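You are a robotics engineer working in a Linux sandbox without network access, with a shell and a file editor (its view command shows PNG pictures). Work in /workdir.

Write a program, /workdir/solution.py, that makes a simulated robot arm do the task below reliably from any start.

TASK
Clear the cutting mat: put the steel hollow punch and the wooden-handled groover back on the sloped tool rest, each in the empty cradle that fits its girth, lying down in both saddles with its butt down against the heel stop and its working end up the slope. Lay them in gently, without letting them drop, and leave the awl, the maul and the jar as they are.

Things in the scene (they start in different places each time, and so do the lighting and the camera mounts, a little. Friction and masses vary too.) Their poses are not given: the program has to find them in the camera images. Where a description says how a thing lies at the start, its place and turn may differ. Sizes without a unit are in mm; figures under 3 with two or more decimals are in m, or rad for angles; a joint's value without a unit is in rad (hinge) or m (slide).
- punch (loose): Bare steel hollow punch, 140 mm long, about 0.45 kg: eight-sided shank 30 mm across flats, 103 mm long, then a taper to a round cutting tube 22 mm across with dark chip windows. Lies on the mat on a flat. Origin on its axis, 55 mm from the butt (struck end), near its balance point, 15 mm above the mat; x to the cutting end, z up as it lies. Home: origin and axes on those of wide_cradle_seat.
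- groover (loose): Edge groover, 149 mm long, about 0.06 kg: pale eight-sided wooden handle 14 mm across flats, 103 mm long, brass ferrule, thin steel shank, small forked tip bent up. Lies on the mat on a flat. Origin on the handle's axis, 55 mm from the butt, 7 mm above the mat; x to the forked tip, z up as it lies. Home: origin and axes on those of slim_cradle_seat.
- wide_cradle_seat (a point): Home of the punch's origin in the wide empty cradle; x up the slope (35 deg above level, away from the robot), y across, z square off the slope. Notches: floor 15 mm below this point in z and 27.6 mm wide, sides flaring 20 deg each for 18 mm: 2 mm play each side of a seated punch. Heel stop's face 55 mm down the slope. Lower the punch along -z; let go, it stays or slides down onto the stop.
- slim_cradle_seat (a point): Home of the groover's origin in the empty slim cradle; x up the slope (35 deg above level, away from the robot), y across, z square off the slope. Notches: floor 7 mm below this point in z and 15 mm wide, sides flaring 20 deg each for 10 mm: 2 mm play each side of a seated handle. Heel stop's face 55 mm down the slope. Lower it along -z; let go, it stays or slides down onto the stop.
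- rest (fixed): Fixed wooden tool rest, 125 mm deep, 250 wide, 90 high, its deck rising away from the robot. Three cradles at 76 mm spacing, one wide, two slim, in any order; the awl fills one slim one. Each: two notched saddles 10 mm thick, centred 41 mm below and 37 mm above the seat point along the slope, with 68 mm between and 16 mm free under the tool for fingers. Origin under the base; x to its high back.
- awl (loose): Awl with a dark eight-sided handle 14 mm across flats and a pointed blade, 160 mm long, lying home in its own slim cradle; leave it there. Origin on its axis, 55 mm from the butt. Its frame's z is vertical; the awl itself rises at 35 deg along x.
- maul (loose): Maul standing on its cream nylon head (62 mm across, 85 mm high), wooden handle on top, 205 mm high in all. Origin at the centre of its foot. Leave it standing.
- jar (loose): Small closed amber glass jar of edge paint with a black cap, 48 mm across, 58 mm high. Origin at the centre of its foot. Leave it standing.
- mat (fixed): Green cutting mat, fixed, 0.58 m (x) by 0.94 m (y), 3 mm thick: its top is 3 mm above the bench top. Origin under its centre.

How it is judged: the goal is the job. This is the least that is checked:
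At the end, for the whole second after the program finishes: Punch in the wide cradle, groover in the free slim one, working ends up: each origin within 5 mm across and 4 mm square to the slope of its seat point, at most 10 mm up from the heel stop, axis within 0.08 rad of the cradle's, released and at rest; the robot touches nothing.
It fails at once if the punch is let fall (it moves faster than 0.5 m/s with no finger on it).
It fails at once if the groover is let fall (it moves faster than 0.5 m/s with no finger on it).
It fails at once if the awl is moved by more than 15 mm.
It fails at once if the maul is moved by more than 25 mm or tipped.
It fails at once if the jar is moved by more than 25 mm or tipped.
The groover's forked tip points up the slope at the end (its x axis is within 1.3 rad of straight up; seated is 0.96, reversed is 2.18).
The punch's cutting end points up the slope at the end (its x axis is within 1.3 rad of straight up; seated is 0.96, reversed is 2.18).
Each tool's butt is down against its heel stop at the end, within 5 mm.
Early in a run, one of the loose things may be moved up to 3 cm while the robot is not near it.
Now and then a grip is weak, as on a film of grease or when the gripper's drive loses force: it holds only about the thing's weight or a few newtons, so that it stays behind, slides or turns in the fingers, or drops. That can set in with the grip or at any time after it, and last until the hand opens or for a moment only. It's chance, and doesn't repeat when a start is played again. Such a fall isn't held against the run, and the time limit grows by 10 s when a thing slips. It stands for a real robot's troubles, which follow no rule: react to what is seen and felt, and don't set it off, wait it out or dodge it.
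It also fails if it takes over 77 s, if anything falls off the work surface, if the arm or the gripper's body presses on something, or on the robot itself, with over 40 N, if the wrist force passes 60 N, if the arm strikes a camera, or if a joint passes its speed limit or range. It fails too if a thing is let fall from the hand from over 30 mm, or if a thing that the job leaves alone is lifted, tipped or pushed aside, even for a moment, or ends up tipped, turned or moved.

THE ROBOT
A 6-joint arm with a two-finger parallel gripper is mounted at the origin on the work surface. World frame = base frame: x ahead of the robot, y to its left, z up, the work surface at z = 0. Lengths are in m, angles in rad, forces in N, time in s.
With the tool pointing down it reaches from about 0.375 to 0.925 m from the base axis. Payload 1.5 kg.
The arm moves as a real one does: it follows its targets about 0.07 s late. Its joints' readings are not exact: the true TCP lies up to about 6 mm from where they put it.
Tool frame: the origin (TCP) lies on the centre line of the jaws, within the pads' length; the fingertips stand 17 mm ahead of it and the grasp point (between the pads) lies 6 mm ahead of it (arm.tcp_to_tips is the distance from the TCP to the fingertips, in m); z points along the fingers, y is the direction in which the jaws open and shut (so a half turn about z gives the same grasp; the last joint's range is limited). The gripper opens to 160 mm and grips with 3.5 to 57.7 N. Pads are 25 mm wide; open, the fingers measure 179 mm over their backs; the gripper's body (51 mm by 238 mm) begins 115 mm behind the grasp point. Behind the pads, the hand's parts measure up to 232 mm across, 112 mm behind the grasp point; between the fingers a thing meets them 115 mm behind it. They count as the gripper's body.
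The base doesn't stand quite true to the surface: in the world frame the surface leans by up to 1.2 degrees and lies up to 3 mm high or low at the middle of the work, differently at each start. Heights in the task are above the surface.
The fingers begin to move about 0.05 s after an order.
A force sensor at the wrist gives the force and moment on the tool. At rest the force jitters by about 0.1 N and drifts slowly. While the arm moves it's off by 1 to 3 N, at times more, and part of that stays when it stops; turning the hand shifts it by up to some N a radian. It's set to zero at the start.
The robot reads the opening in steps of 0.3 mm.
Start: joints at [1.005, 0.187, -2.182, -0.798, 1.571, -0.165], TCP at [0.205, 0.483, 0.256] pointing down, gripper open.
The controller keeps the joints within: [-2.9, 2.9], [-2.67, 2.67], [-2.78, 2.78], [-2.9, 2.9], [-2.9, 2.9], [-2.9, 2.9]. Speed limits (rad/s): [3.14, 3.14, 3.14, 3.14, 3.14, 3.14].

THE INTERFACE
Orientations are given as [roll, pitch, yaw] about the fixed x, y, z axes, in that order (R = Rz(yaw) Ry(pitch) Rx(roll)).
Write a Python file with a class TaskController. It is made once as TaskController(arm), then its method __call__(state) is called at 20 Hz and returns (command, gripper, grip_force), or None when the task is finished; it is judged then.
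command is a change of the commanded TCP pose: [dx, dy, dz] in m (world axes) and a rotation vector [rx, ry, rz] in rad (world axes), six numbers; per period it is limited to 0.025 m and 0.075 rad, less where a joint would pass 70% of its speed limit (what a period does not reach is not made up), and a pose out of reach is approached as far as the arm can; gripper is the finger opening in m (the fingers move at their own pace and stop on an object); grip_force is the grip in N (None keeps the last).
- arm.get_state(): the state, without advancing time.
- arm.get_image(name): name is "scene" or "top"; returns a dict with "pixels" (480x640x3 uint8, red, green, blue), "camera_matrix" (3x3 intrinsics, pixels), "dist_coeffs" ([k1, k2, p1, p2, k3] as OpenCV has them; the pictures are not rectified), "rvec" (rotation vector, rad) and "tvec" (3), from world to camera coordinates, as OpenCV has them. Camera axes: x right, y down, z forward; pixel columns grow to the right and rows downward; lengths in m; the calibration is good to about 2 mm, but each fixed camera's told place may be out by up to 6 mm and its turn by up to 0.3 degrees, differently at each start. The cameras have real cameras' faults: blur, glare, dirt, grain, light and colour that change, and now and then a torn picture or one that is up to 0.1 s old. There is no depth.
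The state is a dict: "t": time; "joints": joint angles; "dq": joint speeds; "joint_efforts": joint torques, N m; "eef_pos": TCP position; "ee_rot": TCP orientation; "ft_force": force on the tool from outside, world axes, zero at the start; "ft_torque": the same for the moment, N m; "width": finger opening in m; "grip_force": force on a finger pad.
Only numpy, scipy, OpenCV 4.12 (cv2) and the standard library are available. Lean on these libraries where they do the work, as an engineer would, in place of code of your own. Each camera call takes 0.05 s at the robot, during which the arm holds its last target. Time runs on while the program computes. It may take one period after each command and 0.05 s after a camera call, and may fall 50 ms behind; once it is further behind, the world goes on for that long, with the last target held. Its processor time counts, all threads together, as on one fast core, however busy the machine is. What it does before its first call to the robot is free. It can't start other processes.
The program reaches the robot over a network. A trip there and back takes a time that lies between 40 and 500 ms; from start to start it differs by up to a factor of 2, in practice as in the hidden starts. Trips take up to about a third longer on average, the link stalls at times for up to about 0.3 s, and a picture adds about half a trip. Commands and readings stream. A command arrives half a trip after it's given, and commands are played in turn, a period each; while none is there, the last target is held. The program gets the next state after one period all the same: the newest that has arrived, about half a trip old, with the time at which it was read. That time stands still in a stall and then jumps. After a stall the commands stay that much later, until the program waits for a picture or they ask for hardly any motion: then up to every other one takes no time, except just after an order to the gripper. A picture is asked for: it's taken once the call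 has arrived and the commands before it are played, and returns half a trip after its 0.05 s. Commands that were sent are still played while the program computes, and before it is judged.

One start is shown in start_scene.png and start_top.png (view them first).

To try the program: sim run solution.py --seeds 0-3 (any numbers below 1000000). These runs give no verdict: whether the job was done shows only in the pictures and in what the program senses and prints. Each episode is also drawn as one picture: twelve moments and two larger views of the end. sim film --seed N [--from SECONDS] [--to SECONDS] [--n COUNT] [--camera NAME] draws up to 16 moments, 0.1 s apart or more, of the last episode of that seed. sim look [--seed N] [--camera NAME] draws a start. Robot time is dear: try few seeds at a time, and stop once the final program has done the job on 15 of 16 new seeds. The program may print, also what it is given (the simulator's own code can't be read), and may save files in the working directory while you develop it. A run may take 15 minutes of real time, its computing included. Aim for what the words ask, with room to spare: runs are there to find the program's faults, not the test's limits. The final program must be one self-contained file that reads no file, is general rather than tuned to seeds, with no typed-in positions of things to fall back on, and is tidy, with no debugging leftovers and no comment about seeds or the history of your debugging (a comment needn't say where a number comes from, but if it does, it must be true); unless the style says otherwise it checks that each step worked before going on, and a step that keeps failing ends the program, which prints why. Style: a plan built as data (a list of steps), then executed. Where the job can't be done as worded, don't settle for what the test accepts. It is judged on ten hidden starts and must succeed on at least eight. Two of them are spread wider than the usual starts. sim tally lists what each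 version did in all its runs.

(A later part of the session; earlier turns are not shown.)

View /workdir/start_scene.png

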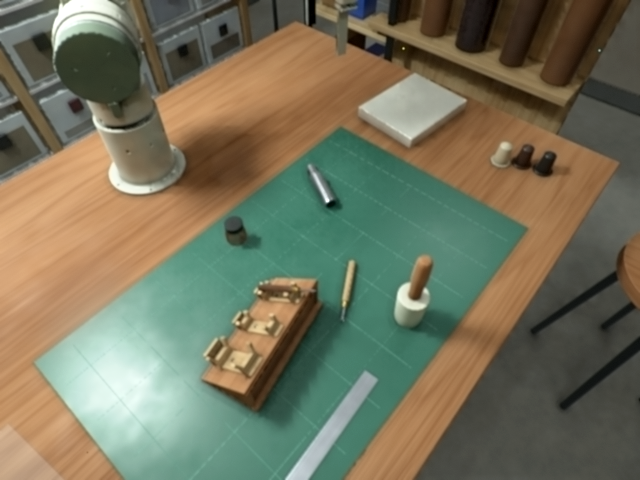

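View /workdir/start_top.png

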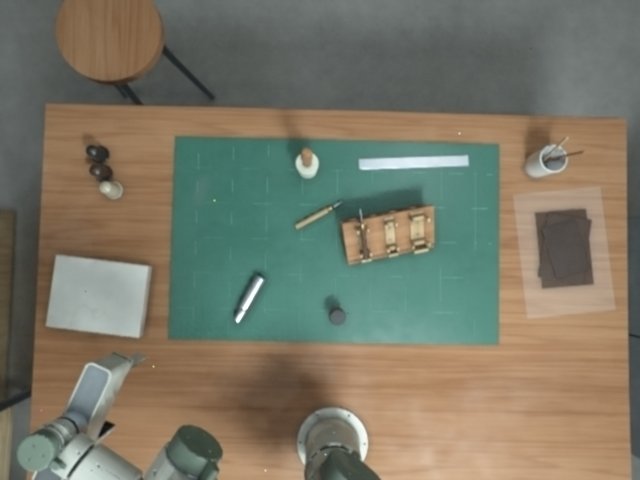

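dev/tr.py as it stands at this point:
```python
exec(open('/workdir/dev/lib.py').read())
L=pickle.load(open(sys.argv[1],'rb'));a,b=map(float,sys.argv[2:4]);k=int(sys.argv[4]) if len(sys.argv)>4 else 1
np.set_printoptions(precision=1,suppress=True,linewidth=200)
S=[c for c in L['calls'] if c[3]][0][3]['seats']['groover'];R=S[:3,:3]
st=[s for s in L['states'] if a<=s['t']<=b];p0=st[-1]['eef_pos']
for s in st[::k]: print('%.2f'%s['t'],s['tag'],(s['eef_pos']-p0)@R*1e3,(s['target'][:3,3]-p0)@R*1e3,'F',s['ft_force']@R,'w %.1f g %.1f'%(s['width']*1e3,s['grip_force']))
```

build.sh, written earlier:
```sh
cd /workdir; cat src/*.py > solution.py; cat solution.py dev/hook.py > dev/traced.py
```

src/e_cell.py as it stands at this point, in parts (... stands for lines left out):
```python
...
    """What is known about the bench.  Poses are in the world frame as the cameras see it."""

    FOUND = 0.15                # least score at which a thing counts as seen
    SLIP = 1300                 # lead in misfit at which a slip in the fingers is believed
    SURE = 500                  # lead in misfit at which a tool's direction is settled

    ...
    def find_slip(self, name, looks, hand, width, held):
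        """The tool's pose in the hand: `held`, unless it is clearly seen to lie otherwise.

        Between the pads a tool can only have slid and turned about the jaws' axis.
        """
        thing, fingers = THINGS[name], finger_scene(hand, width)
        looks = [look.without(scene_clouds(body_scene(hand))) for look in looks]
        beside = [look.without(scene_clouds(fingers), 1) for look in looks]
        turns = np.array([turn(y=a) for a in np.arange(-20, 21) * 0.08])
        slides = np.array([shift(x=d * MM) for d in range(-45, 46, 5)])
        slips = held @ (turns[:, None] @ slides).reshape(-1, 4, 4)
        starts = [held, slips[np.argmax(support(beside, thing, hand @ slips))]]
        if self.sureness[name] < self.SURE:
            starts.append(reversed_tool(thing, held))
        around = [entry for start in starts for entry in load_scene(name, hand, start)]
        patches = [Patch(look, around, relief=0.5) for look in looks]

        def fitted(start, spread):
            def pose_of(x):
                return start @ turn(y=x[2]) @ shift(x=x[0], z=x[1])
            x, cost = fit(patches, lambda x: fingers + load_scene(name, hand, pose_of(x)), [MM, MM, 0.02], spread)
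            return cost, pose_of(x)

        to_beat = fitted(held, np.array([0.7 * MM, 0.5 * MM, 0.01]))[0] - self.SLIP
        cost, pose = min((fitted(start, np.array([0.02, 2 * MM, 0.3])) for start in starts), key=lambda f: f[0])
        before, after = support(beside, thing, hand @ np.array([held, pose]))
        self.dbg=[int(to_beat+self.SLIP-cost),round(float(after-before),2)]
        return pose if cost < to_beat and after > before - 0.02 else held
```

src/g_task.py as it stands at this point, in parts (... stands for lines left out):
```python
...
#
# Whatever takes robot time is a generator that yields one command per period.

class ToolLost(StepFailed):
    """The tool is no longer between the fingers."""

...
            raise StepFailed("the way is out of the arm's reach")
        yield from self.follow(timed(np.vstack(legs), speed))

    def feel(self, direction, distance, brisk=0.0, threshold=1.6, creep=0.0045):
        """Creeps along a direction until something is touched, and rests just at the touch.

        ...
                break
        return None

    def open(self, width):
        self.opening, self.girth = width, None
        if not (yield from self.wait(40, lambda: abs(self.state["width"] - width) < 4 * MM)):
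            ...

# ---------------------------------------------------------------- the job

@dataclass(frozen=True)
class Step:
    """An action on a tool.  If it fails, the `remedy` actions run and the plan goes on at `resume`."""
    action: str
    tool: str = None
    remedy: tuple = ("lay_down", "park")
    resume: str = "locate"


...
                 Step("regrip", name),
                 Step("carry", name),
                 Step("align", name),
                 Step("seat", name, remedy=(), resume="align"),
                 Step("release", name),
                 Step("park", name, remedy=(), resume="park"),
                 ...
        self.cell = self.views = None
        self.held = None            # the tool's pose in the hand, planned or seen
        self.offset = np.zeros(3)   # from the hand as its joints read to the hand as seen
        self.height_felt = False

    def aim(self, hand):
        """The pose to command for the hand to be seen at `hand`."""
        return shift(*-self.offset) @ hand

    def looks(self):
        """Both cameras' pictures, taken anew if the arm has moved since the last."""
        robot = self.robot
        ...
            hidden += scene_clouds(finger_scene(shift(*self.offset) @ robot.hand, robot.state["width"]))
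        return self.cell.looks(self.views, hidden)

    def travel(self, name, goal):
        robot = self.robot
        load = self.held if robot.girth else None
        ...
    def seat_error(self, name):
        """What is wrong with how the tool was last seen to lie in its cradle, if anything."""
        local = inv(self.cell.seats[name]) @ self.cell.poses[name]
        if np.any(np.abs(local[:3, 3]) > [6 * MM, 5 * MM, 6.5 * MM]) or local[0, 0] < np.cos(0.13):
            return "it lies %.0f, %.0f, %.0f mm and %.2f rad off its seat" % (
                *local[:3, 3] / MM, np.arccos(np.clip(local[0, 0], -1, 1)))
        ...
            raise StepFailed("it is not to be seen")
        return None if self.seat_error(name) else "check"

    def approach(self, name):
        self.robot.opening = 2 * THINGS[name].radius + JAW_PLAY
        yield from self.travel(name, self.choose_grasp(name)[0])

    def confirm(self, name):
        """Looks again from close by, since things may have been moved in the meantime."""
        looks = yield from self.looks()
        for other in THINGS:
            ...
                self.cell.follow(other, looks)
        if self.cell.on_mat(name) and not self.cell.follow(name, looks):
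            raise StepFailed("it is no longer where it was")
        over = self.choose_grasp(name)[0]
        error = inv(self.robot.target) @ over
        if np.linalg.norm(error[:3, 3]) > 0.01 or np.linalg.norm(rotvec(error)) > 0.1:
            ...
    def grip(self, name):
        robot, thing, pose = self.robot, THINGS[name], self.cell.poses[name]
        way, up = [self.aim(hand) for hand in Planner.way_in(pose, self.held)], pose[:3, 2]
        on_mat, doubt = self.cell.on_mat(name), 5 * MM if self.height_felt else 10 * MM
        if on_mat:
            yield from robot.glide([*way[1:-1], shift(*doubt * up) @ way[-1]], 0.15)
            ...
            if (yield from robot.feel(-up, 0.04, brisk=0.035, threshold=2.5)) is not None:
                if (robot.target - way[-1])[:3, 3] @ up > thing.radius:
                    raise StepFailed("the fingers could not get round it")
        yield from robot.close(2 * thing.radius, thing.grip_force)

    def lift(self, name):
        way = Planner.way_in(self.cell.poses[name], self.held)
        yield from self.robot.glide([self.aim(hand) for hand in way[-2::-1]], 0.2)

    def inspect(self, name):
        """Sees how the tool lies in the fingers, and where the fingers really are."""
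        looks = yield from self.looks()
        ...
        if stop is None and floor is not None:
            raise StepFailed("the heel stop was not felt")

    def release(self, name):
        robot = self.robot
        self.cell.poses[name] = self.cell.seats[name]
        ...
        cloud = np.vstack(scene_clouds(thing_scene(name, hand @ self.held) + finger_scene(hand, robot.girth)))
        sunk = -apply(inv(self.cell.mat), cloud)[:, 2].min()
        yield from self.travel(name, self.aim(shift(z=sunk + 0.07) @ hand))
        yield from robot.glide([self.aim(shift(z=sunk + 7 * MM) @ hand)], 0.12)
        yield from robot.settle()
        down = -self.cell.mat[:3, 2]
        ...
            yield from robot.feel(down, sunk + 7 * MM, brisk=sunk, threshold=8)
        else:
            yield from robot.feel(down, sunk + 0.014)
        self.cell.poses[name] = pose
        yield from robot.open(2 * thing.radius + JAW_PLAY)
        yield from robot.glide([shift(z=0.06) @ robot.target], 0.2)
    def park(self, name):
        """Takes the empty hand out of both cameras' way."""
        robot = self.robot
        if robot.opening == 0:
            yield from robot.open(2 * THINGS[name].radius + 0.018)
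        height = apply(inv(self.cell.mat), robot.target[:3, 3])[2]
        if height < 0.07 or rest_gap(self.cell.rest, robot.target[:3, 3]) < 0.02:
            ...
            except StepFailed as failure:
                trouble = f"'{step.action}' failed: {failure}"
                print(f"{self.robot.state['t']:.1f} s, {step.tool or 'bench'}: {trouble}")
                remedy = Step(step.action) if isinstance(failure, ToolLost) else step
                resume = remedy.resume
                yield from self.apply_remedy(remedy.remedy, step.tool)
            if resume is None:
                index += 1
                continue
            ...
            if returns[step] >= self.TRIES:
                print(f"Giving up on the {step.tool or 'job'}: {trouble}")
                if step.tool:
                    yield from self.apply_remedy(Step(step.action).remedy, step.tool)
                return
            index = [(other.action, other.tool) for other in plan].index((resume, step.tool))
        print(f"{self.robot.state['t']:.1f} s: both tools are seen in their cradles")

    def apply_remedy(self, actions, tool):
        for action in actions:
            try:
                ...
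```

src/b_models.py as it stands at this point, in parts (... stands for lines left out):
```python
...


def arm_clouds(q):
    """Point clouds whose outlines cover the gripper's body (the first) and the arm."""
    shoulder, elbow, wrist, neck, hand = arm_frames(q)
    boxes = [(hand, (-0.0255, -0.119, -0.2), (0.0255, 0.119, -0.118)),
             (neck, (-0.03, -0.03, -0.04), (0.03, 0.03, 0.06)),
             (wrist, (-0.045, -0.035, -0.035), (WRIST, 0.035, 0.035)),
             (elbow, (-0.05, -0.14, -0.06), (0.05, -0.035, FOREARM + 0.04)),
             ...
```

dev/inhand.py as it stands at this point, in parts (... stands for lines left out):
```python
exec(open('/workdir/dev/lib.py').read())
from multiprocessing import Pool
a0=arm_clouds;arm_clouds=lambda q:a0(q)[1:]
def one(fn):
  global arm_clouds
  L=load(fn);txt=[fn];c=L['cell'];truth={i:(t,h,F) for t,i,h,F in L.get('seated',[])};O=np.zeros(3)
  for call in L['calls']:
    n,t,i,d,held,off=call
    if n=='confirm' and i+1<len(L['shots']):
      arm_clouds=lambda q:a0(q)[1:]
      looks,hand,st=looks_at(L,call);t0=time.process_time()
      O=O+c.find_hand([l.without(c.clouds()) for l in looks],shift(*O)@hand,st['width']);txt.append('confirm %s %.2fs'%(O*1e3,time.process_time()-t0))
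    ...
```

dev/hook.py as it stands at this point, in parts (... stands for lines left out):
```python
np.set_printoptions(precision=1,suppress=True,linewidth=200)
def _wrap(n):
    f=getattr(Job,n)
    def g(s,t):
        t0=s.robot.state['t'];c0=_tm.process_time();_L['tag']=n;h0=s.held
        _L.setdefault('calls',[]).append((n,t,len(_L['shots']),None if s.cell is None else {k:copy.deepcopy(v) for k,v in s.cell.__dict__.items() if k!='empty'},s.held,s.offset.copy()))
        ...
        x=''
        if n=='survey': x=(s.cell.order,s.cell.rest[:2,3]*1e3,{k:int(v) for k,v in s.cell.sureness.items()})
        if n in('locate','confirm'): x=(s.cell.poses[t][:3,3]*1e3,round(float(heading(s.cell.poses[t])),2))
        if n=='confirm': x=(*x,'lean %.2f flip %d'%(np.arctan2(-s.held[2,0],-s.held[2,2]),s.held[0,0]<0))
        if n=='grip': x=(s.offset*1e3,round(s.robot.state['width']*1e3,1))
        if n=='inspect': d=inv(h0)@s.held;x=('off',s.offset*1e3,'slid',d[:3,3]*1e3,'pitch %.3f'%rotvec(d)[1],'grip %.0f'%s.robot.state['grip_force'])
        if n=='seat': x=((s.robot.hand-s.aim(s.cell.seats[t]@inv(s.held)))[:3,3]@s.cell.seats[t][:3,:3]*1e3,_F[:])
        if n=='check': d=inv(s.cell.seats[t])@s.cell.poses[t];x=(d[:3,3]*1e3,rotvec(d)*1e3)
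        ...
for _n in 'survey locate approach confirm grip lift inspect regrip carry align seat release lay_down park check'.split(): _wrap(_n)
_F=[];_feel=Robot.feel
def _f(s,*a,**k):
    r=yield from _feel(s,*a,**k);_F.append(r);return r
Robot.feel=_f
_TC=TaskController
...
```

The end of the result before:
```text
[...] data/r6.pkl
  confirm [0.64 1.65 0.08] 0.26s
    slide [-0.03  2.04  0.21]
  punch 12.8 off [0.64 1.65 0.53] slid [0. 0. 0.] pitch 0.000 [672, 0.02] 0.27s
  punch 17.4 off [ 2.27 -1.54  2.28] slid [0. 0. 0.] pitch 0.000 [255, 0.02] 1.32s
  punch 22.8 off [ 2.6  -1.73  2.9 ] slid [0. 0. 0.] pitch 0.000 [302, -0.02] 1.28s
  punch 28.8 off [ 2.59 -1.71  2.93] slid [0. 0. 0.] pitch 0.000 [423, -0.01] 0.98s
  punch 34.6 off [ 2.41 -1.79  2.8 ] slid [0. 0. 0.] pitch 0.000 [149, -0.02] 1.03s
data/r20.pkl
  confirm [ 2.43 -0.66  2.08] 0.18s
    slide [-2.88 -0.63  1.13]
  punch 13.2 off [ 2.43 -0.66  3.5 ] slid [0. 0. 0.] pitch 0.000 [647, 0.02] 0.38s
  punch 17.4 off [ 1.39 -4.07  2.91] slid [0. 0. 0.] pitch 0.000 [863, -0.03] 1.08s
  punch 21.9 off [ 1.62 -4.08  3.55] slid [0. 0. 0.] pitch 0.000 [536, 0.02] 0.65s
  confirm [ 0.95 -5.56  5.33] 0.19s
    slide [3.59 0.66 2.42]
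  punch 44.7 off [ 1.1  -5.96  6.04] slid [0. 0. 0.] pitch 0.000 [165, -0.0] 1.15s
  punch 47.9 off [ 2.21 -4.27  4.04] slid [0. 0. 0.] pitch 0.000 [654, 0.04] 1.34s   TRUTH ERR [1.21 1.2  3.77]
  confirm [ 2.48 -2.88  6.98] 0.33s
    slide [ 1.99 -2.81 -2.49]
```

```bash
cd /workdir && export OPENBLAS_NUM_THREADS=1; python - <<'E'
def sub(p,pairs):
    s=open(p).read()
    for a,b in pairs:
        if isinstance(a,tuple):
            i=s.index(a[0]);j=s.index(a[1],i);s=s[:i]+b+s[j:]
        else:
            assert a in s,a;s=s.replace(a,b)
    open(p,'w').write(s)
sub('src/e_cell.py',[("SLIP = 1300 ","SLIP = 1800 "),
(("        thing, fingers = THINGS[name], finger_scene(hand, width)\n","        return pose if cost < to_beat"),'''        thing, fingers = THINGS[name], finger_scene(hand, width)
        looks = [look.without(scene_clouds(body_scene(hand))) for look in looks]
        beside = [look.without(scene_clouds(fingers), 1) for look in looks]
        turns = np.array([turn(y=a) for a in np.arange(-20, 21) * 0.08])
        slides = np.array([shift(x=d * MM) for d in range(-45, 46, 5)])
        slips = held @ (turns[:, None] @ slides).reshape(-1, 4, 4)
        slipped = slips[np.argmax(support(beside, thing, hand @ slips))]
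        ways = [held, reversed_tool(thing, held)] if self.sureness[name] < self.SURE else [held]
        around = [entry for start in [*ways, slipped] for entry in load_scene(name, hand, start)]
        patches = [Patch(look, around, relief=0.5) for look in looks]

        def fitted(start, spread=(0.02, 2 * MM, 0.3)):
            def pose_of(x):
                return start @ turn(y=x[2]) @ shift(x=x[0], z=x[1])
            x, cost = fit(patches, lambda x: fingers + load_scene(name, hand, pose_of(x)),
                          [MM, MM, 0.02], np.array(spread), rounds=5)
            return cost, pose_of(x)

        if len(ways) > 1 and self.decide_direction(name, [fitted(way)[0] for way in ways], self.sureness[name]):
            return ways[1]
        to_beat = fitted(held, (0.7 * MM, 0.5 * MM, 0.01))[0] - self.SLIP
        cost, pose = min(fitted(held), fitted(slipped), key=lambda pair: pair[0])
        before, after = support(beside, thing, hand @ np.array([held, pose]))
        self.dbg=[int(to_beat+self.SLIP-cost),round(float(after-before),2)]
'''),
("        Between the pads a tool can only have slid and turned about the jaws' axis.\n","        Between the pads a tool can only have slid and turned about the jaws' axis.  If its\n        direction was in doubt, it is weighed again.\n")])
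sub('src/g_task.py',[
(("    def feel(self","    def open(self"),'''    def feel(self, direction, distance, threshold, brisk=0.0, creep=0.0045):
        """Creeps along a direction until it is resisted by `threshold`, and rests just short of the touch.

        The first `brisk` of the distance is taken faster.  The target never runs far ahead
        of the arm, which bounds the force when the link stalls.  Returns the force of the
        touch, or None if the whole distance was free.
        """
        start, origin = self.target, self.state["eef_pos"]
        level = np.median([state["ft_force"] for state in list(self.states)[-4:]], axis=0)
        sent, spare = 0.0, 8
        for _ in range(int(distance / (0.1 * MM)) + 40):
            speed = 0.018 if sent < brisk else creep
            done = (self.state["eef_pos"] - origin) @ direction
            sent = max(sent, min(sent + speed * PERIOD, distance, done + 0.3 * speed + MM))
            yield from self.go(shift(*sent * direction) @ start)
            total = self.state["ft_force"] - level
            resistance = max(-self.force_jump() @ direction, -total @ direction - 2)
            if resistance > threshold or np.linalg.norm(total) > 15:
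                reached = (self.state["eef_pos"] - start[:3, 3]) @ direction
                yield from self.jump(shift(*(reached - BACK_OFF) * direction) @ start)
                yield from self.wait(7)
                return total
            spare -= sent >= distance
            if spare < 0:
                break
        return None

'''),
('class ToolLost(','''BACK_OFF = 0.7 * MM             # after a touch
LIGHT_GRIP = 14.0               # holds a tool, but lets it swing level as it is put down


class ToolLost('''),
('''    remedy: tuple = ("lay_down", "park")
''','''    remedy: tuple = START_OVER
'''),
('''@dataclass(frozen=True)
class Step:''','''START_OVER = ("lay_down", "park")


@dataclass(frozen=True)
class Step:'''),
('Step("seat", name, remedy=(), resume="align")','Step("seat", name, remedy=("lay_down",), resume="approach")'),
("        self.height_felt = False\n",""),
(("    def looks(self):","    def travel("),'''    def seen_hand(self):
        return shift(*self.offset) @ self.robot.hand

    def hand_clouds(self):
        hand = self.seen_hand()
        return scene_clouds(body_scene(hand) + finger_scene(hand, self.robot.state["width"]))

    def looks(self, with_hand=False):
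        """Both cameras' pictures, taken anew if the arm has moved since the last."""
        robot = self.robot
        if robot.moved:
            yield from robot.settle()
            self.views = [View(robot.arm.get_image(name), pose) for name, pose in zip(self.CAMERAS, self.cell.cameras)]
            robot.update(robot.arm.get_state())
            robot.moved = False
        arm, hand = [cloud + self.offset for cloud in arm_clouds(robot.state["joints"])], self.hand_clouds()
        return self.cell.looks(self.views, arm if with_hand else arm + hand, hand)

'''),
("[6 * MM, 5 * MM, 6.5 * MM]","[7 * MM, 5 * MM, 7 * MM]"),
('''    def approach(self, name):
''','''    def approach(self, name):
        if self.robot.girth:
            raise StepFailed("the hand is not free")
'''),
(('''        """Looks again from close by''',"        over = self.choose_grasp"),'''        """Looks again, since things may have been moved, and sees where the hand really is."""
        cell, looks = self.cell, (yield from self.looks(with_hand=True))
        bench = [look.without(self.hand_clouds()) for look in looks]
        for other in THINGS:
            if other not in TOOLS:
                cell.follow(other, bench)
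        if cell.on_mat(name) and not cell.follow(name, bench):
            raise StepFailed("it is no longer where it was")
        looks = [look.without(cell.clouds()) for look in looks]
        self.offset += cell.find_hand(looks, self.seen_hand(), self.robot.state["width"])
'''),
(("        on_mat, doubt = self.cell","        yield from robot.close("),'''        if self.cell.on_mat(name):
            yield from robot.glide([*way[1:-1], shift(*7 * MM * up) @ way[-1]], 0.15)
            yield from robot.settle()
            if (yield from robot.feel(-up, 0.02, threshold=1.8, creep=0.007)) is None:
                raise StepFailed("the fingertips did not find the mat")
            yield from robot.jump(shift(*(TIP_CLEARANCE - BACK_OFF) * up) @ robot.target)
            self.offset += (way[-1] - robot.target)[:3, 3] @ up * up
        else:
            yield from robot.glide([*way[1:-1], shift(*(2 * thing.radius + 6 * MM) * up) @ way[-1]], 0.15)
            yield from robot.settle()
            yield from robot.feel(-up, 2 * thing.radius + 6 * MM, threshold=2.5, creep=0.009)
            if (robot.target - way[-1])[:3, 3] @ up > thing.radius:
                raise StepFailed("the fingers could not get round it")
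'''),
(("    def inspect(self","    def release("),'''    def inspect(self, name, find_hand=False):
        """Sees how the tool lies in the fingers and, if asked, where the fingers really are."""
        cell, looks = self.cell, (yield from self.looks(with_hand=True))
        yield from self.robot.wait(1)
        looks, width = [look.without(cell.clouds(but=name)) for look in looks], self.robot.state["width"]
        if find_hand:
            self.offset += cell.find_hand(looks, self.seen_hand(), width, (name, self.held))
        self.held = cell.find_slip(name, looks, self.seen_hand(), width, self.held)

    def regrip(self, name):
        """Lays the tool down for another grasp if this one is weak or does not suit its cradle."""
        if self.robot.state["grip_force"] > 10 and Planner(self.cell, name).room_to_seat(self.held) >= 0:
            return None
        yield from self.lay_down(name)
        return "approach"

    def carry(self, name):
        yield from self.travel(name, self.aim(self.cell.seats[name] @ OVER_SEAT @ inv(self.held)))

    def align(self, name):
        """Sees the hand over the cradle, which cancels the cameras' and the arm's errors."""
        before = self.held
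        yield from self.inspect(name, find_hand=True)
        turned = np.linalg.norm(rotvec(inv(before) @ self.held)) > 0.1
        return "regrip" if turned or Planner(self.cell, name).room_to_seat(self.held) < 0 else None

    def seat(self, name):
        """Feels the tool down into both saddles, then down the slope to the heel stop."""
        robot, seat = self.robot, self.cell.seats[name]
        uphill, across, up = seat[:3, :3].T
        home, mouth = self.aim(seat @ inv(self.held)), THINGS[name].radius + 8 * MM

        def at(x, z):
            return shift(*x * uphill + z * up) @ home

        def place():
            return (robot.target - home)[:3, 3] @ seat[:3, :3]

        for start in (ABOVE_STOP, ABOVE_STOP + 8 * MM):     # further up, if the butt came down on the stop
            yield from robot.glide([at(place()[0], mouth + 0.012), at(start, mouth + 0.012), at(start, mouth)], 0.08)
            robot.grip_force = LIGHT_GRIP
            yield from robot.settle()
            for _ in range(4):
                floor = yield from robot.feel(-up, place()[2] + 6 * MM, threshold=4, brisk=place()[2] - 8 * MM)
                if floor is None or place()[2] < 4 * MM or abs(floor @ across) < 0.5 * floor @ up:
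                    break
                yield from robot.jump(shift(*np.sign(floor @ across) * 2 * MM * across) @ robot.target)
            if place()[2] > 8 * MM:
                trouble = f"it was stopped {place()[2] / MM:.0f} mm above its seat"
                continue
            stop = yield from robot.feel(-uphill, place()[0] + 0.015, threshold=3.5, creep=0.0055)
            if stop is not None or floor is None:           # in a weak grip it slides home unfelt
                return
            trouble = "the heel stop was not felt"
        raise StepFailed(trouble)

'''),
(("        yield from robot.glide([self.aim(shift(z=sunk + 7","        self.cell.poses[name] = pose"),'''        yield from robot.glide([self.aim(shift(z=sunk + 0.025) @ hand)], 0.12)
        robot.grip_force = LIGHT_GRIP
        yield from robot.settle()
        if (yield from robot.feel(-self.cell.mat[:3, 2], sunk + 0.035, threshold=5, brisk=sunk + 0.018)) is None:
            print(f"The mat was not felt under the {name}")
'''),
('''        if robot.opening == 0:
''','''        if robot.girth:
            raise StepFailed("the hand is not free")
        if robot.opening == 0:
'''),
(("                remedy = Step(step.action) if","            if resume is None:"),'''                resume = step.resume
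                if isinstance(failure, ToolLost) or not (yield from self.remedy(step.remedy, step.tool)):
                    resume = "locate"
                    yield from self.remedy(START_OVER, step.tool)
'''),
("self.apply_remedy(Step(step.action).remedy, step.tool)","self.remedy(START_OVER, step.tool)"),
])
s=open('src/g_task.py').read();s=s[:s.index("    def apply_remedy")]+'''    def remedy(self, actions, tool):
        """Runs the actions; returns whether they all worked."""
        worked = True
        for action in actions:
            try:
                yield from getattr(self.job, action)(tool)
            except StepFailed as failure:
                print(f"{self.robot.state['t']:.1f} s, {tool}: '{action}' failed: {failure}")
                worked = False
        return worked
''';open('src/g_task.py','w').write(s)
sub('src/b_models.py',[('''cover the gripper's body (the first) and the arm."""
    shoulder, elbow, wrist, neck, hand = arm_frames(q)
    boxes = [(hand, (-0.0255, -0.119, -0.2), (0.0255, 0.119, -0.118)),
             (neck''','''cover the arm."""
    shoulder, elbow, wrist, neck, _ = arm_frames(q)
    boxes = [(neck''')])
sub('dev/inhand.py',[("a0=arm_clouds;arm_clouds=lambda q:a0(q)[1:]\n",""),("      arm_clouds=lambda q:a0(q)[1:]\n",""),("  global arm_clouds\n","")])
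sub('dev/hook.py',[("def g(s,t):","def g(s,t,**kw):"),("f(s,t)","f(s,t,**kw)"),("'grip %.0f'%s.robot.state['grip_force'])","'grip %.0f'%s.robot.state['grip_force'],getattr(s.cell,'dbg',0),int(s.cell.sureness[t]))"),
("s.held[0,0]<0))","s.held[0,0]<0),s.offset*1e3)"),
("r=yield from _feel(s,*a,**k);_F.append(r)","r=yield from _feel(s,*a,**k);_F.append((round(s.state['t'],1),r))")])
E
sh build.sh; sim run dev/traced.py --seeds 4,6,20
```

```text
seed 4: ran (75.15 s, 6.46 s of it while the program computed)
  peaks (forces smoothed over 0.04 s; joint_speed as a share of its limit): {'wrist_N': 25.23, 'joint_speed': 0.54}
  printed:
    0.0-3.1 survey None (('groover', 'awl', 'punch'), ([ 614.3, -168.8]), {'maul': 0, 'groover': 1561, 'jar': 0, 'punch': 2454})
    3.1-3.1 locate punch (([594.1, 143.5,  18.1]), -2.17)
    6.4-7.7 confirm punch (([593.2, 142.8,  18.1]), -2.16, 'lean 0.00 flip 0', ([0.7, 1.8, 1.1]))
    7.7-12.2 grip punch (([0.7, 1.8, 1.1]), 29.9)
    12.7 s, punch: 'lift' failed: it slipped out of the fingers
    12.7-12.7 lay_down punch 
    16.3-17.4 locate punch (([586.1, 158.1,  18.1]), -2.21)
    20.7-21.8 confirm punch (([585.2, 158.3,  18.2]), -2.22, 'lean 0.00 flip 0', ([-0.2,  2.6,  1.6]))
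    21.8-26.2 grip punch (([-0.2,  2.6,  1.1]), 29.9)
    27.2-28.4 inspect punch ('off', ([-0.2,  2.6,  1.1]), 'slid', ([0., 0., 0.]), 'pitch 0.000', 'grip 49', [247, 0.0], 2765)
    30.9-32.5 inspect punch ('off', ([-1.4, -0.3, -0.1]), 'slid', ([0., 0., 0.]), 'pitch 0.000', 'grip 49', [78, 0.0], 2765)
    32.5-40.9 seat punch (([-2.7, -0.1,  0.6]), [(37.9, ([-3. ,  1.1,  3. ])), (40.9, ([11.7, -3.8, -7.5]))])
    44.6-45.7 check punch (([-2.7, -0.6, -3.8]), ([-0. , -7.8, -6.2]))
    45.7-45.7 locate groover (([516.2, 398.2,  10.1]), -2.97)
    48.2-49.4 confirm groover (([516.2, 398.2,  10.1]), -2.97, 'lean 0.00 flip 0', ([1.5, 1.6, 2.8]))
    49.4-53.5 grip groover (([1.4, 1.6, 1.5]), 13.7)
    54.5-55.6 inspect groover ('off', ([1.4, 1.6, 1.5]), 'slid', ([0., 0., 0.]), 'pitch 0.000', 'grip 35', [-4, 0.0], 1560)
    59.5-61.2 inspect groover ('off', ([-0.4,  0.1,  1. ]), 'slid', ([0., 0., 0.]), 'pitch 0.000', 'grip 35', [146, 0.03], 1560)
    61.2-68.8 seat groover (([-1.1,  0. ,  1.2]), [(66.0, ([-3.9,  1. ,  3.8])), (68.8, ([ 5.2, -1.1, -0.7]))])
    72.1-73.3 check groover (([-0.5, -0.6, -1.5]), ([  0. , -11.4, -10.3]))
    73.3-73.3 check punch (([-2.9, -0.6, -3.7]), ([-0. , -4.1, -5.7]))
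    73.3 s: both tools are seen in their cradles
    /workdir/data/run_220765389.pkl
seed 6: ran (57.12 s, 6.02 s of it while the program computed)
  peaks (forces smoothed over 0.04 s; joint_speed as a share of its limit): {'wrist_N': 24.67, 'joint_speed': 0.54}
  printed:
    0.0-3.0 survey None (('groover', 'punch', 'awl'), ([ 581.7, -183.9]), {'maul': 0, 'groover': 1687, 'jar': 0, 'punch': 937})
    3.0-3.0 locate punch (([389.3, 219.8,  22. ]), 2.61)
    4.9-5.9 confirm punch (([389.4, 219.8,  22. ]), 2.61, 'lean 0.00 flip 0', ([0.9, 1.5, 0.3]))
    5.9-10.2 grip punch (([0.9, 1.5, 0.6]), 29.9)
    11.2-12.6 inspect punch ('off', ([0.9, 1.5, 0.6]), 'slid', ([0., 0., 0.]), 'pitch 0.000', 'grip 50', [690, 0.0], 1114)
    15.3-16.3 inspect punch ('off', ([ 2.2, -1.5,  2. ]), 'slid', ([0., 0., 0.]), 'pitch 0.000', 'grip 50', [485, 0.01], 1114)
    16.3-24.6 seat punch (([-5.1, -0.2,  3.9]), [(21.2, ([-3. ,  0.5,  3.6])), (24.6, ([10.6, -1.3, -6.9]))])
    28.0-29.1 check punch (([-1.6, -0.4, -1.7]), ([  0. ,   2.6, -21.6]))
    29.1-29.1 locate groover (([638.8, 217. ,  10.9]), -2.29)
    32.7-33.7 confirm groover (([638.2, 217.5,  10.9]), -2.29, 'lean 0.30 flip 0', ([-0.3,  2.2,  2.2]))
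    33.7-38.4 grip groover (([-0.3,  2.2,  3.2]), 13.4)
    39.4-40.4 inspect groover ('off', ([-0.3,  2.2,  3.2]), 'slid', ([0., 0., 0.]), 'pitch 0.000', 'grip 35', [140, -0.03], 1564)
    42.8-43.9 inspect groover ('off', ([ 1.7, -0.2,  4.1]), 'slid', ([0., 0., 0.]), 'pitch 0.000', 'grip 35', [269, 0.02], 1564)
    43.9-51.2 seat groover (([-2.2, -0. ,  3. ]), [(47.9, ([-4. ,  0.9,  4.6])), (51.2, ([12.7, -1.7, -8.1]))])
    54.3-55.3 check groover (([ 2.1, -0.4, -0.8]), ([  0. , -19.1, -14.2]))
    55.3-55.3 check punch (([-1.7, -0.5, -2.4]), ([  0. ,  -3.5, -20.5]))
    55.3 s: both tools are seen in their cradles
    /workdir/data/run_220751757.pkl
seed 20: ran (55.97 s, 6.22 s of it while the program computed)
  peaks (forces smoothed over 0.04 s; joint_speed as a share of its limit): {'wrist_N': 20.97, 'joint_speed': 0.55}
  printed:
    0.0-3.0 survey None (('groover', 'punch', 'awl'), ([ 557.1, -177. ]), {'maul': 0, 'groover': 1255, 'jar': 0, 'punch': 3077})
    3.0-3.0 locate punch (([607.4, 246. ,  16.8]), -0.41)
    4.8-5.8 confirm punch (([608. , 246.7,  16.8]), -0.42, 'lean 0.00 flip 0', ([ 2.2, -0.4,  1.6]))
    5.8-10.4 grip punch (([ 2.1, -0.3,  3.6]), 29.9)
    11.4-12.4 inspect punch ('off', ([ 2.1, -0.3,  3.6]), 'slid', ([0., 0., 0.]), 'pitch 0.000', 'grip 49', [1042, -0.01], 3181)
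    15.1-16.5 inspect punch ('off', ([ 1.3, -4. ,  3.3]), 'slid', ([0., 0., 0.]), 'pitch 0.000', 'grip 49', [692, 0.04], 3181)
    16.5-23.5 seat punch (([ 3.4, -0.1,  2.2]), [(21.6, ([-4.9,  2.4,  4.1])), (23.5, ([ 4. , -0.7,  1.1]))])
    27.8-28.8 check punch (([ 0.3, -1.7,  1.8]), ([  0. ,  29.9, -20.3]))
    28.8-28.8 locate groover (([649.2, 111. ,  11.4]), 0.05)
    31.2-33.2 confirm groover (([637.2, 110.5,  11.3]), 0.05, 'lean 0.45 flip 0', ([ 2.2, -2.1,  6.6]))
    33.2-37.3 grip groover (([ 2.2, -2.1,  4.7]), 13.4)
    38.3-39.3 inspect groover ('off', ([ 2.2, -2.1,  4.7]), 'slid', ([13. ,  0. , -2.9]), 'pitch 0.076', 'grip 35', [3132, 0.08], 1336)
    41.7-43.1 inspect groover ('off', ([ 2.3, -5.9,  6.7]), 'slid', ([ 0., -0., -0.]), 'pitch -0.000', 'grip 35', [108, -0.02], 1336)
    43.1-49.9 seat groover (([ 1. , -0.2,  1.9]), [(47.5, ([-2.6,  0.5,  3.5])), (49.9, ([3.2, 0.2, 1.4]))])
    53.0-53.9 check groover (([ 1.3,  1.2, -1.4]), ([  2.1, -32.7, -28.6]))
    53.9-53.9 check punch (([ 0.9, -2. ,  2.4]), ([  0. ,  30.9, -20.4]))
    53.9 s: both tools are seen in their cradles
    /workdir/data/run_220753431.pkl
seed 4 drawn, picture: /workdir/pics/film_15_4.png
seed 6 drawn, picture: /workdir/pics/film_15_6.png
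seed 20 drawn, picture: /workdir/pics/film_15_20.png
3 run
```

View /workdir/pics/film_15_20.png

```bash
cd /workdir && export OPENBLAS_NUM_THREADS=1; mv data/run_220765389.pkl data/s4.pkl; mv data/run_220751757.pkl data/s6.pkl; mv data/run_220753431.pkl data/s20.pkl; python dev/tr.py data/s4.pkl 32 45 3; python dev/tr.py data/s4.pkl 11.8 13.5 1
```

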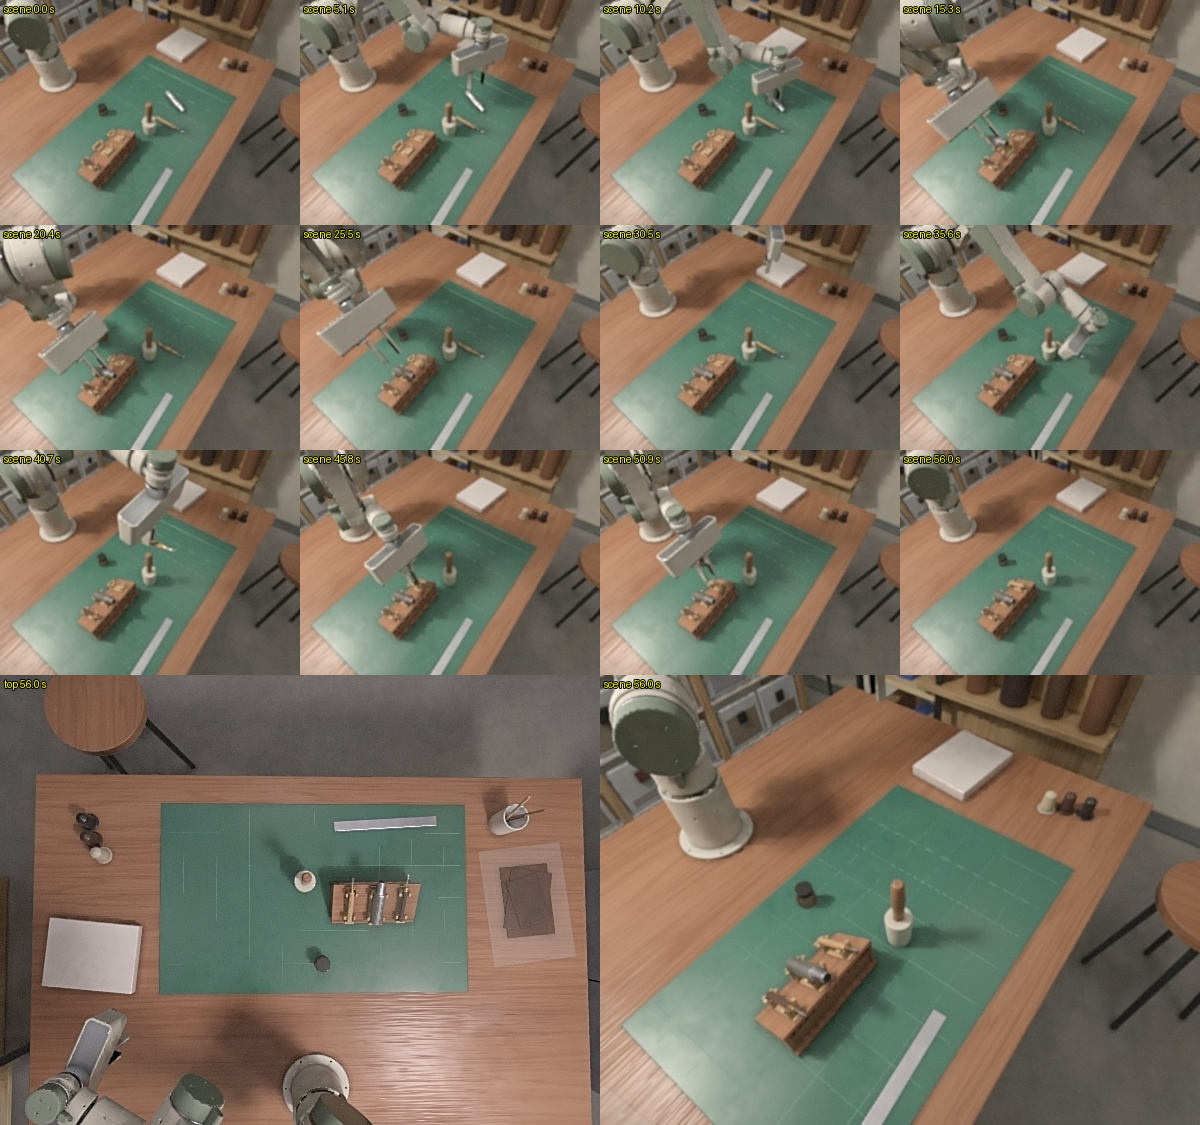

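```text
32.50 seat [ 344.8 -628.3 -378.7] [ 344.6 -628.5 -378.7] F [-4.6  3.8 -4.7] w 29.9 g 49.3
33.33 seat [ 344.8 -628.3 -378.7] [ 344.7 -627.9 -381.5] F [-4.6  3.9 -4.8] w 29.9 g 49.3
33.48 seat [ 344.5 -628.2 -378.9] [ 345.2 -626.4 -390. ] F [-4.6  3.8 -4.6] w 29.9 g 49.3
33.62 seat [ 344.6 -627.6 -382. ] [ 345.8 -625.5 -399.9] F [-4.8  3.9 -3.8] w 29.9 g 49.3
33.77 seat [ 345.4 -626.  -391.4] [ 345.8 -625.4 -404.6] F [-3.9  4.7 -4.7] w 29.9 g 49.3
33.84 seat [ 345.8 -625.4 -396.2] [ 345.8 -625.4 -405. ] F [-4.1  4.7 -5.2] w 29.9 g 49.3
34.08 seat [ 345.6 -625.1 -405.1] [ 345.8 -625.4 -405. ] F [-4.6  4.  -5.4] w 29.9 g 49.3
34.23 seat [ 345.6 -625.1 -405. ] [ 345.8 -625.4 -405.9] F [-5.1  3.8 -5. ] w 30.1 g 13.8
34.38 seat [ 345.8 -625.2 -405. ] [ 345.8 -625.4 -408.6] F [-4.5  4.  -4.9] w 30.1 g 13.8
34.52 seat [ 345.9 -625.2 -405. ] [ 345.8 -625.4 -411.3] F [-4.7  3.9 -4.7] w 30.1 g 13.8
34.67 seat [ 346.8 -625.6 -406.3] [ 345.8 -625.4 -412.6] F [-4.2  3.7 -4.4] w 30.1 g 13.8
34.83 seat [ 346.2 -625.4 -409.7] [ 345.8 -625.4 -415.3] F [-5.   4.3 -4.9] w 30.1 g 13.8
34.98 seat [ 345.9 -625.3 -411.8] [ 345.8 -625.4 -418. ] F [-4.7  3.9 -5. ] w 30.1 g 13.8
35.12 seat [ 346.1 -625.3 -413.6] [ 345.8 -625.4 -420. ] F [-4.5  4.1 -4.7] w 30.1 g 13.8
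35.27 seat [ 346.  -625.3 -416.7] [ 345.8 -625.4 -420. ] F [-4.6  3.9 -4.9] w 30.1 g 13.8
35.42 seat [ 345.9 -625.3 -418.9] [ 345.8 -625.4 -420.5] F [-4.9  4.  -4.7] w 30.1 g 13.8
35.55 seat [ 345.8 -625.2 -420.3] [ 345.8 -625.4 -421.1] F [-4.8  4.  -5. ] w 30.1 g 13.8
35.73 seat [ 346.  -625.3 -420.5] [ 345.8 -625.4 -421.8] F [-4.7  4.1 -4.8] w 30.1 g 13.8
35.86 seat [ 346.1 -625.3 -421.1] [ 345.8 -625.4 -422.5] F [-4.5  3.9 -4.6] w 30.1 g 13.8
36.02 seat [ 346.  -625.3 -421.9] [ 345.8 -625.4 -423.2] F [-4.5  4.1 -4.7] w 30.1 g 13.8
36.17 seat [ 346.  -625.3 -422.6] [ 345.8 -625.4 -423.8] F [-4.5  3.9 -4.9] w 30.1 g 13.8
36.33 seat [ 346.  -625.3 -423.3] [ 345.8 -625.4 -424.5] F [-4.5  4.2 -4.7] w 30.1 g 13.8
36.48 seat [ 346.  -625.3 -423.9] [ 345.8 -625.4 -425.2] F [-4.4  4.1 -4.6] w 30.1 g 13.8
36.62 seat [ 346.  -625.3 -424.6] [ 345.8 -625.4 -425.9] F [-4.6  4.  -4.6] w 30.1 g 13.8
36.76 seat [ 346.  -625.3 -425.2] [ 345.8 -625.4 -426.5] F [-4.4  4.1 -4.8] w 30.1 g 13.8
36.92 seat [ 346.  -625.3 -426. ] [ 345.8 -625.4 -427.2] F [-4.5  4.  -4.8] w 30.1 g 13.8
37.08 seat [ 346.  -625.3 -426.6] [ 345.8 -625.4 -427.9] F [-4.4  4.1 -5. ] w 30.1 g 13.8
37.23 seat [ 346.  -625.3 -427.3] [ 345.8 -625.4 -428.6] F [-4.7  4.  -5. ] w 30.1 g 13.8
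37.27 seat [ 346.  -625.3 -427.5] [ 345.8 -625.4 -429.2] F [-4.7  4.  -4.7] w 30.1 g 13.8
37.52 seat [ 346.2 -625.4 -428. ] [ 345.8 -625.4 -427.3] F [-5.5  4.3 -0.2] w 30.1 g 13.8
37.67 seat [ 346.4 -625.5 -428.1] [ 345.8 -625.4 -427.3] F [-6.4  4.6  3.6] w 30.1 g 13.8
37.83 seat [ 346.7 -625.5 -428.1] [ 345.8 -625.4 -427.3] F [-8.4  5.1 11.9] w 30.1 g 13.8
37.96 seat [ 346.2 -625.1 -428. ] [ 345.  -625.4 -427.3] F [-4.7  4.3 -3.5] w 30.1 g 13.9
38.12 seat [ 345.8 -625.  -428. ] [ 344.2 -625.4 -427.3] F [-4.2  3.7 -3.6] w 30.1 g 13.9
38.27 seat [ 345.2 -624.6 -427.6] [ 343.3 -625.4 -427.3] F [-4.5  4.1 -4.6] w 30.1 g 13.8
38.42 seat [ 344.5 -624.9 -427.4] [ 342.5 -625.4 -427.3] F [-4.3  3.8 -4.9] w 30.1 g 13.8
38.58 seat [ 343.5 -625.2 -427.4] [ 341.7 -625.4 -427.3] F [-4.3  4.  -5. ] w 30.1 g 13.8
38.72 seat [ 342.7 -625.3 -427.4] [ 340.9 -625.4 -427.3] F [-4.5  3.9 -4.9] w 30.1 g 13.8
38.83 seat [ 342.  -625.3 -427.4] [ 340.  -625.4 -427.3] F [-4.7  4.  -4.8] w 30.1 g 13.8
39.02 seat [ 341.  -625.3 -427.4] [ 339.2 -625.4 -427.3] F [-4.7  4.1 -5. ] w 30.1 g 13.8
39.17 seat [ 340.5 -625.3 -427.3] [ 338.4 -625.4 -427.3] F [-4.5  4.1 -4.8] w 30.1 g 13.8
39.30 seat [ 339.7 -625.3 -427.4] [ 337.6 -625.4 -427.3] F [-4.5  4.  -4.8] w 30.1 g 13.8
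39.47 seat [ 338.8 -625.3 -427.4] [ 336.7 -625.4 -427.3] F [-4.6  4.  -4.8] w 30.1 g 13.8
39.62 seat [ 338.  -625.3 -427.3] [ 335.9 -625.4 -427.3] F [-4.3  4.2 -4.9] w 30.1 g 13.8
39.77 seat [ 337.1 -625.3 -427.4] [ 335.1 -625.4 -427.3] F [-4.6  4.2 -4.8] w 30.1 g 13.8
39.90 seat [ 336.4 -625.3 -427.3] [ 334.3 -625.4 -427.3] F [-4.5  4.1 -4.9] w 30.1 g 13.8
40.08 seat [ 335.5 -625.3 -427.3] [ 333.4 -625.4 -427.3] F [-4.6  4.2 -4.6] w 30.1 g 13.8
40.19 seat [ 334.8 -625.3 -427.3] [ 332.6 -625.4 -427.3] F [-4.6  4.  -4.8] w 30.1 g 13.8
40.38 seat [ 334.1 -625.3 -427.3] [ 331.8 -625.4 -427.3] F [-3.6  3.9 -4.9] w 30.1 g 13.8
40.52 seat [ 334.  -625.3 -427. ] [ 334.7 -625.4 -427.3] F [-1.6  3.7 -5. ] w 30.1 g 13.8
40.66 seat [ 333.9 -625.3 -426.7] [ 334.7 -625.4 -427.3] F [ 0.8  3.6 -5.2] w 30.1 g 13.8
40.82 seat [ 333.9 -625.3 -426.7] [ 334.7 -625.4 -427.3] F [ 2.6  3.4 -4.4] w 30.1 g 13.8
40.96 release [ 334.  -625.5 -427.3] [ 334.7 -625.4 -427.3] F [-1.7  4.6 -4.8] w 30.1 g 13.8
41.12 release [ 334.  -625.5 -427.5] [ 334.7 -625.4 -427.3] F [-2.1  4.6 -4.6] w 30.1 g 13.8
41.27 release [ 334.8 -625.8 -427.1] [ 334.7 -625.4 -427.2] F [-1.9  3.9 -1.6] w 44.6 g 0.0
41.40 release [ 335.1 -625.7 -427. ] [ 334.8 -625.5 -421.9] F [-2.   3.9 -1.3] w 47.7 g 0.0
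41.55 release [ 335.  -625.6 -427.1] [ 334.9 -625.6 -404.8] F [-2.2  4.  -1.5] w 48.0 g 0.0
41.73 release [ 334.7 -624.3 -421.2] [ 334.8 -625.5 -387.8] F [-2.6  4.9 -2.4] w 48.0 g 0.0
41.87 release [ 335.1 -624.7 -403.5] [ 334.7 -625.4 -382.5] F [-1.7  4.  -0.8] w 48.0 g 0.0
42.02 park [ 336.1 -625.1 -385.3] [ 334.8 -625.2 -382.2] F [-2.2  4.   0.2] w 48.0 g 0.0
42.17 park [ 335.6 -625.4 -381.9] [ 339.5 -612.9 -381.2] F [-2.  4. -1.] w 48.0 g 0.0
42.33 park [ 335.3 -625.2 -382.2] [ 350.5 -566.5 -381.3] F [-1.9  3.7 -0.7] w 48.0 g 0.0
42.48 park [ 338.7 -611.1 -382.5] [ 357.5 -500.4 -380.8] F [-2.8  2.4 -1.3] w 48.0 g 0.0
42.60 park [ 348.  -571.4 -382.1] [ 357.5 -433.1 -375. ] F [-2.7  0.7 -1.4] w 48.0 g 0.0
42.77 park [ 357.2 -492.3 -380.3] [ 350.8 -366.8 -363.4] F [-1.7  3.1 -1.6] w 48.0 g 0.0
42.92 park [ 355.9 -424.5 -373.8] [ 337.4 -302.9 -346.2] F [-1.8  2.8 -0.7] w 48.0 g 0.0
43.08 park [ 348.  -358.5 -361.4] [ 317.8 -242.3 -323.6] F [-1.3  3.6 -0.8] w 48.0 g 0.0
43.23 park [ 333.5 -295.1 -343.5] [ 292.1 -186.2 -295.9] F [-2.5  1.2 -0.6] w 48.0 g 0.0
43.38 park [ 312.7 -235.2 -320.2] [ 261.1 -135.7 -263.4] F [-0.6  1.7 -0.4] w 48.0 g 0.0
43.52 park [ 286.1 -180.1 -291.8] [ 225.2  -91.8 -226.8] F [-1.2  1.2 -1.3] w 48.0 g 0.0
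43.67 park [ 256.1 -133.3 -260.8] [ 185.1  -55.3 -186.4] F [-1.4  1.   0.7] w 48.0 g 0.0
43.83 park [ 217.5  -88.1 -221.8] [ 141.7  -27.1 -142.9] F [-0.1  1.7 -1.4] w 48.0 g 0.0
43.98 park [ 176.9  -53.  -181.1] [ 96.   -7.9 -96.9] F [-0.2  0.7 -0.7] w 48.0 g 0.0
44.12 park [ 135.7  -27.6 -139.9] [ 49.2   1.6 -49.6] F [ 0.9  1.1 -0.2] w 48.0 g 0.0
44.27 park [ 89.9  -9.5 -94. ] [ 12.6   2.1 -12. ] F [-1.   0.6 -0.2] w 48.0 g 0.0
44.42 park [ 41.   -0.7 -44.3] [0.6 0.9 0.3] F [-1.3  0.8  0. ] w 48.0 g 0.0
44.57 check [ 8.1 -0.2 -9.1] [0.2 0.8 0.8] F [-2.3  0.3  2. ] w 48.0 g 0.0
44.73 check [-1.8 -1.1  1.5] [0.2 0.8 0.8] F [-0.7  0.1  0.2] w 48.0 g 0.0
44.88 check [-0.4 -0.3  0.4] [0.2 0.8 0.8] F [-0.2 -0.1 -0.4] w 48.0 g 0.0
11.81 grip [-39.   -0.  -57.4] [-38.7   0.  -56.7] F [ 3.8  4.2 -3.2] w 61.9 g 0.0
11.85 grip [-38.6   0.  -57.1] [-38.7   0.  -56.7] F [ 3.8  3.9 -2.8] w 60.5 g 0.0
11.91 grip [-38.    0.2 -56.9] [-38.7   0.  -56.7] F [ 4.2  4.2 -2.7] w 52.5 g 0.0
11.96 grip [-38.    0.1 -56.8] [-38.7   0.  -56.7] F [ 3.9  4.1 -2.8] w 43.2 g 0.0
12.01 grip [-38.4   0.5 -56.8] [-38.7   0.  -56.7] F [ 2.5  6.2 -2.8] w 33.5 g 0.1
12.06 grip [-38.3   0.1 -56.9] [-38.7   0.  -56.7] F [ 3.4  3.7 -3.8] w 29.9 g 49.7
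12.10 grip [-38.4   0.1 -56.9] [-38.7   0.  -56.7] F [ 3.7  4.3 -3.2] w 29.9 g 49.7
12.16 lift [-38.3   0.1 -56.8] [-38.6   0.  -56.5] F [ 3.6  4.2 -3.9] w 29.9 g 49.7
12.20 lift [-38.4   0.1 -56.9] [-38.1   0.  -55.8] F [ 3.6  4.3 -4.4] w 29.9 g 49.7
12.26 lift [-38.3   0.  -56.8] [-36.8   0.  -54.1] F [ 3.8  4.5 -3.2] w 29.9 g 14.5
12.31 lift [-38.3   0.1 -56.8] [-34.4   0.1 -50.8] F [ 3.9  4.1 -3.6] w 29.9 g 12.0
12.36 lift [-38.3   0.  -56.8] [-30.9   0.1 -46. ] F [ 3.9  4.4 -3.9] w 29.9 g 11.8
12.40 lift [-38.3   0.  -56.8] [-26.3   0.1 -39.6] F [ 3.9  4.4 -4.3] w 29.9 g 11.8
12.45 lift [-38.4  -0.1 -56.6] [-21.    0.1 -32.2] F [ 3.6  4.3 -4.6] w 29.9 g 11.7
12.48 lift [-38.4  -0.2 -56.1] [-15.4   0.1 -24.1] F [ 3.3  4.3 -4.9] w 29.9 g 11.7
12.54 lift [-38.   -0.5 -54.4] [ -9.8   0.1 -15.9] F [ 3.1  3.6 -5.5] w 29.9 g 11.7
12.61 lift [-35.4  -0.7 -49.8] [-4.1  0.  -7.7] F [ 2.6  4.4 -5.6] w 29.9 g 11.7
12.66 lift [-31.5  -0.6 -44.3] [ 1.6 -0.   0.6] F [ 2.6  4.4 -4.9] w 29.9 g 11.7
12.71 park [-26.   -0.6 -37.4] [ 1.6 -0.   0.6] F [ 3.8  2.9 -4.1] w 19.5 g 0.0
12.76 park [-19.6  -0.3 -29.4] [ 1.6 -0.   0.6] F [ 4.1  2.5 -2.8] w 6.7 g 0.0
12.80 park [-14.2   0.1 -22.3] [ 1.6 -0.   0.6] F [ 3.9  4.2 -3.5] w 2.8 g 0.0
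12.86 park [ -6.9   0.2 -12.2] [ 1.6 -0.   0.6] F [ 3.9  4.5 -2.9] w 0.8 g 0.0
12.91 park [-0.9  0.2 -3.7] [ 1.6 -0.   0.6] F [ 3.5  3.7 -2.8] w 0.6 g 0.0
12.96 park [6.3 1.1 2.9] [ 1.6 -0.   0.6] F [5.5 3.8 0.9] w 2.8 g 0.0
13.01 park [9.5 1.9 4.4] [ 1.6 -0.   0.6] F [8.4 5.5 0.2] w 10.0 g 0.0
13.06 park [4.9 0.5 2.9] [ 1.6 -0.   0.6] F [ 3.2  3.5 -2.7] w 19.3 g 0.0
13.11 park [ 0.6 -0.2  1.2] [ 1.6 -0.   0.6] F [ 2.2  4.1 -4.2] w 29.0 g 0.0
13.15 park [-0.4 -0.   0.5] [ 1.6 -0.   0.6] F [ 3.2  4.4 -3.2] w 37.4 g 0.0
13.20 park [-0.6 -0.2  0. ] [ 1.8 -0.   0.9] F [ 4.3  4.5 -3. ] w 44.4 g 0.0
13.26 park [-1.  -0.4 -0.1] [ 3.  -0.   2.5] F [ 3.7  4.1 -3.1] w 46.9 g 0.0
13.30 park [-0.9 -0.2 -0. ] [5.9 0.  6.4] F [ 3.7  4.5 -2.7] w 47.4 g 0.0
13.36 park [-0.4 -0.1 -0. ] [11.1  0.2 13.5] F [ 3.8  4.3 -2.6] w 48.0 g 0.0
13.40 park [-0.1 -0.2 -0.1] [18.2  0.7 23.7] F [ 4.   4.1 -2.9] w 48.0 g 0.0
13.46 park [0. 0. 0.] [25.7  2.1 36.2] F [ 3.7  4.4 -3.2] w 48.0 g 0.0
```

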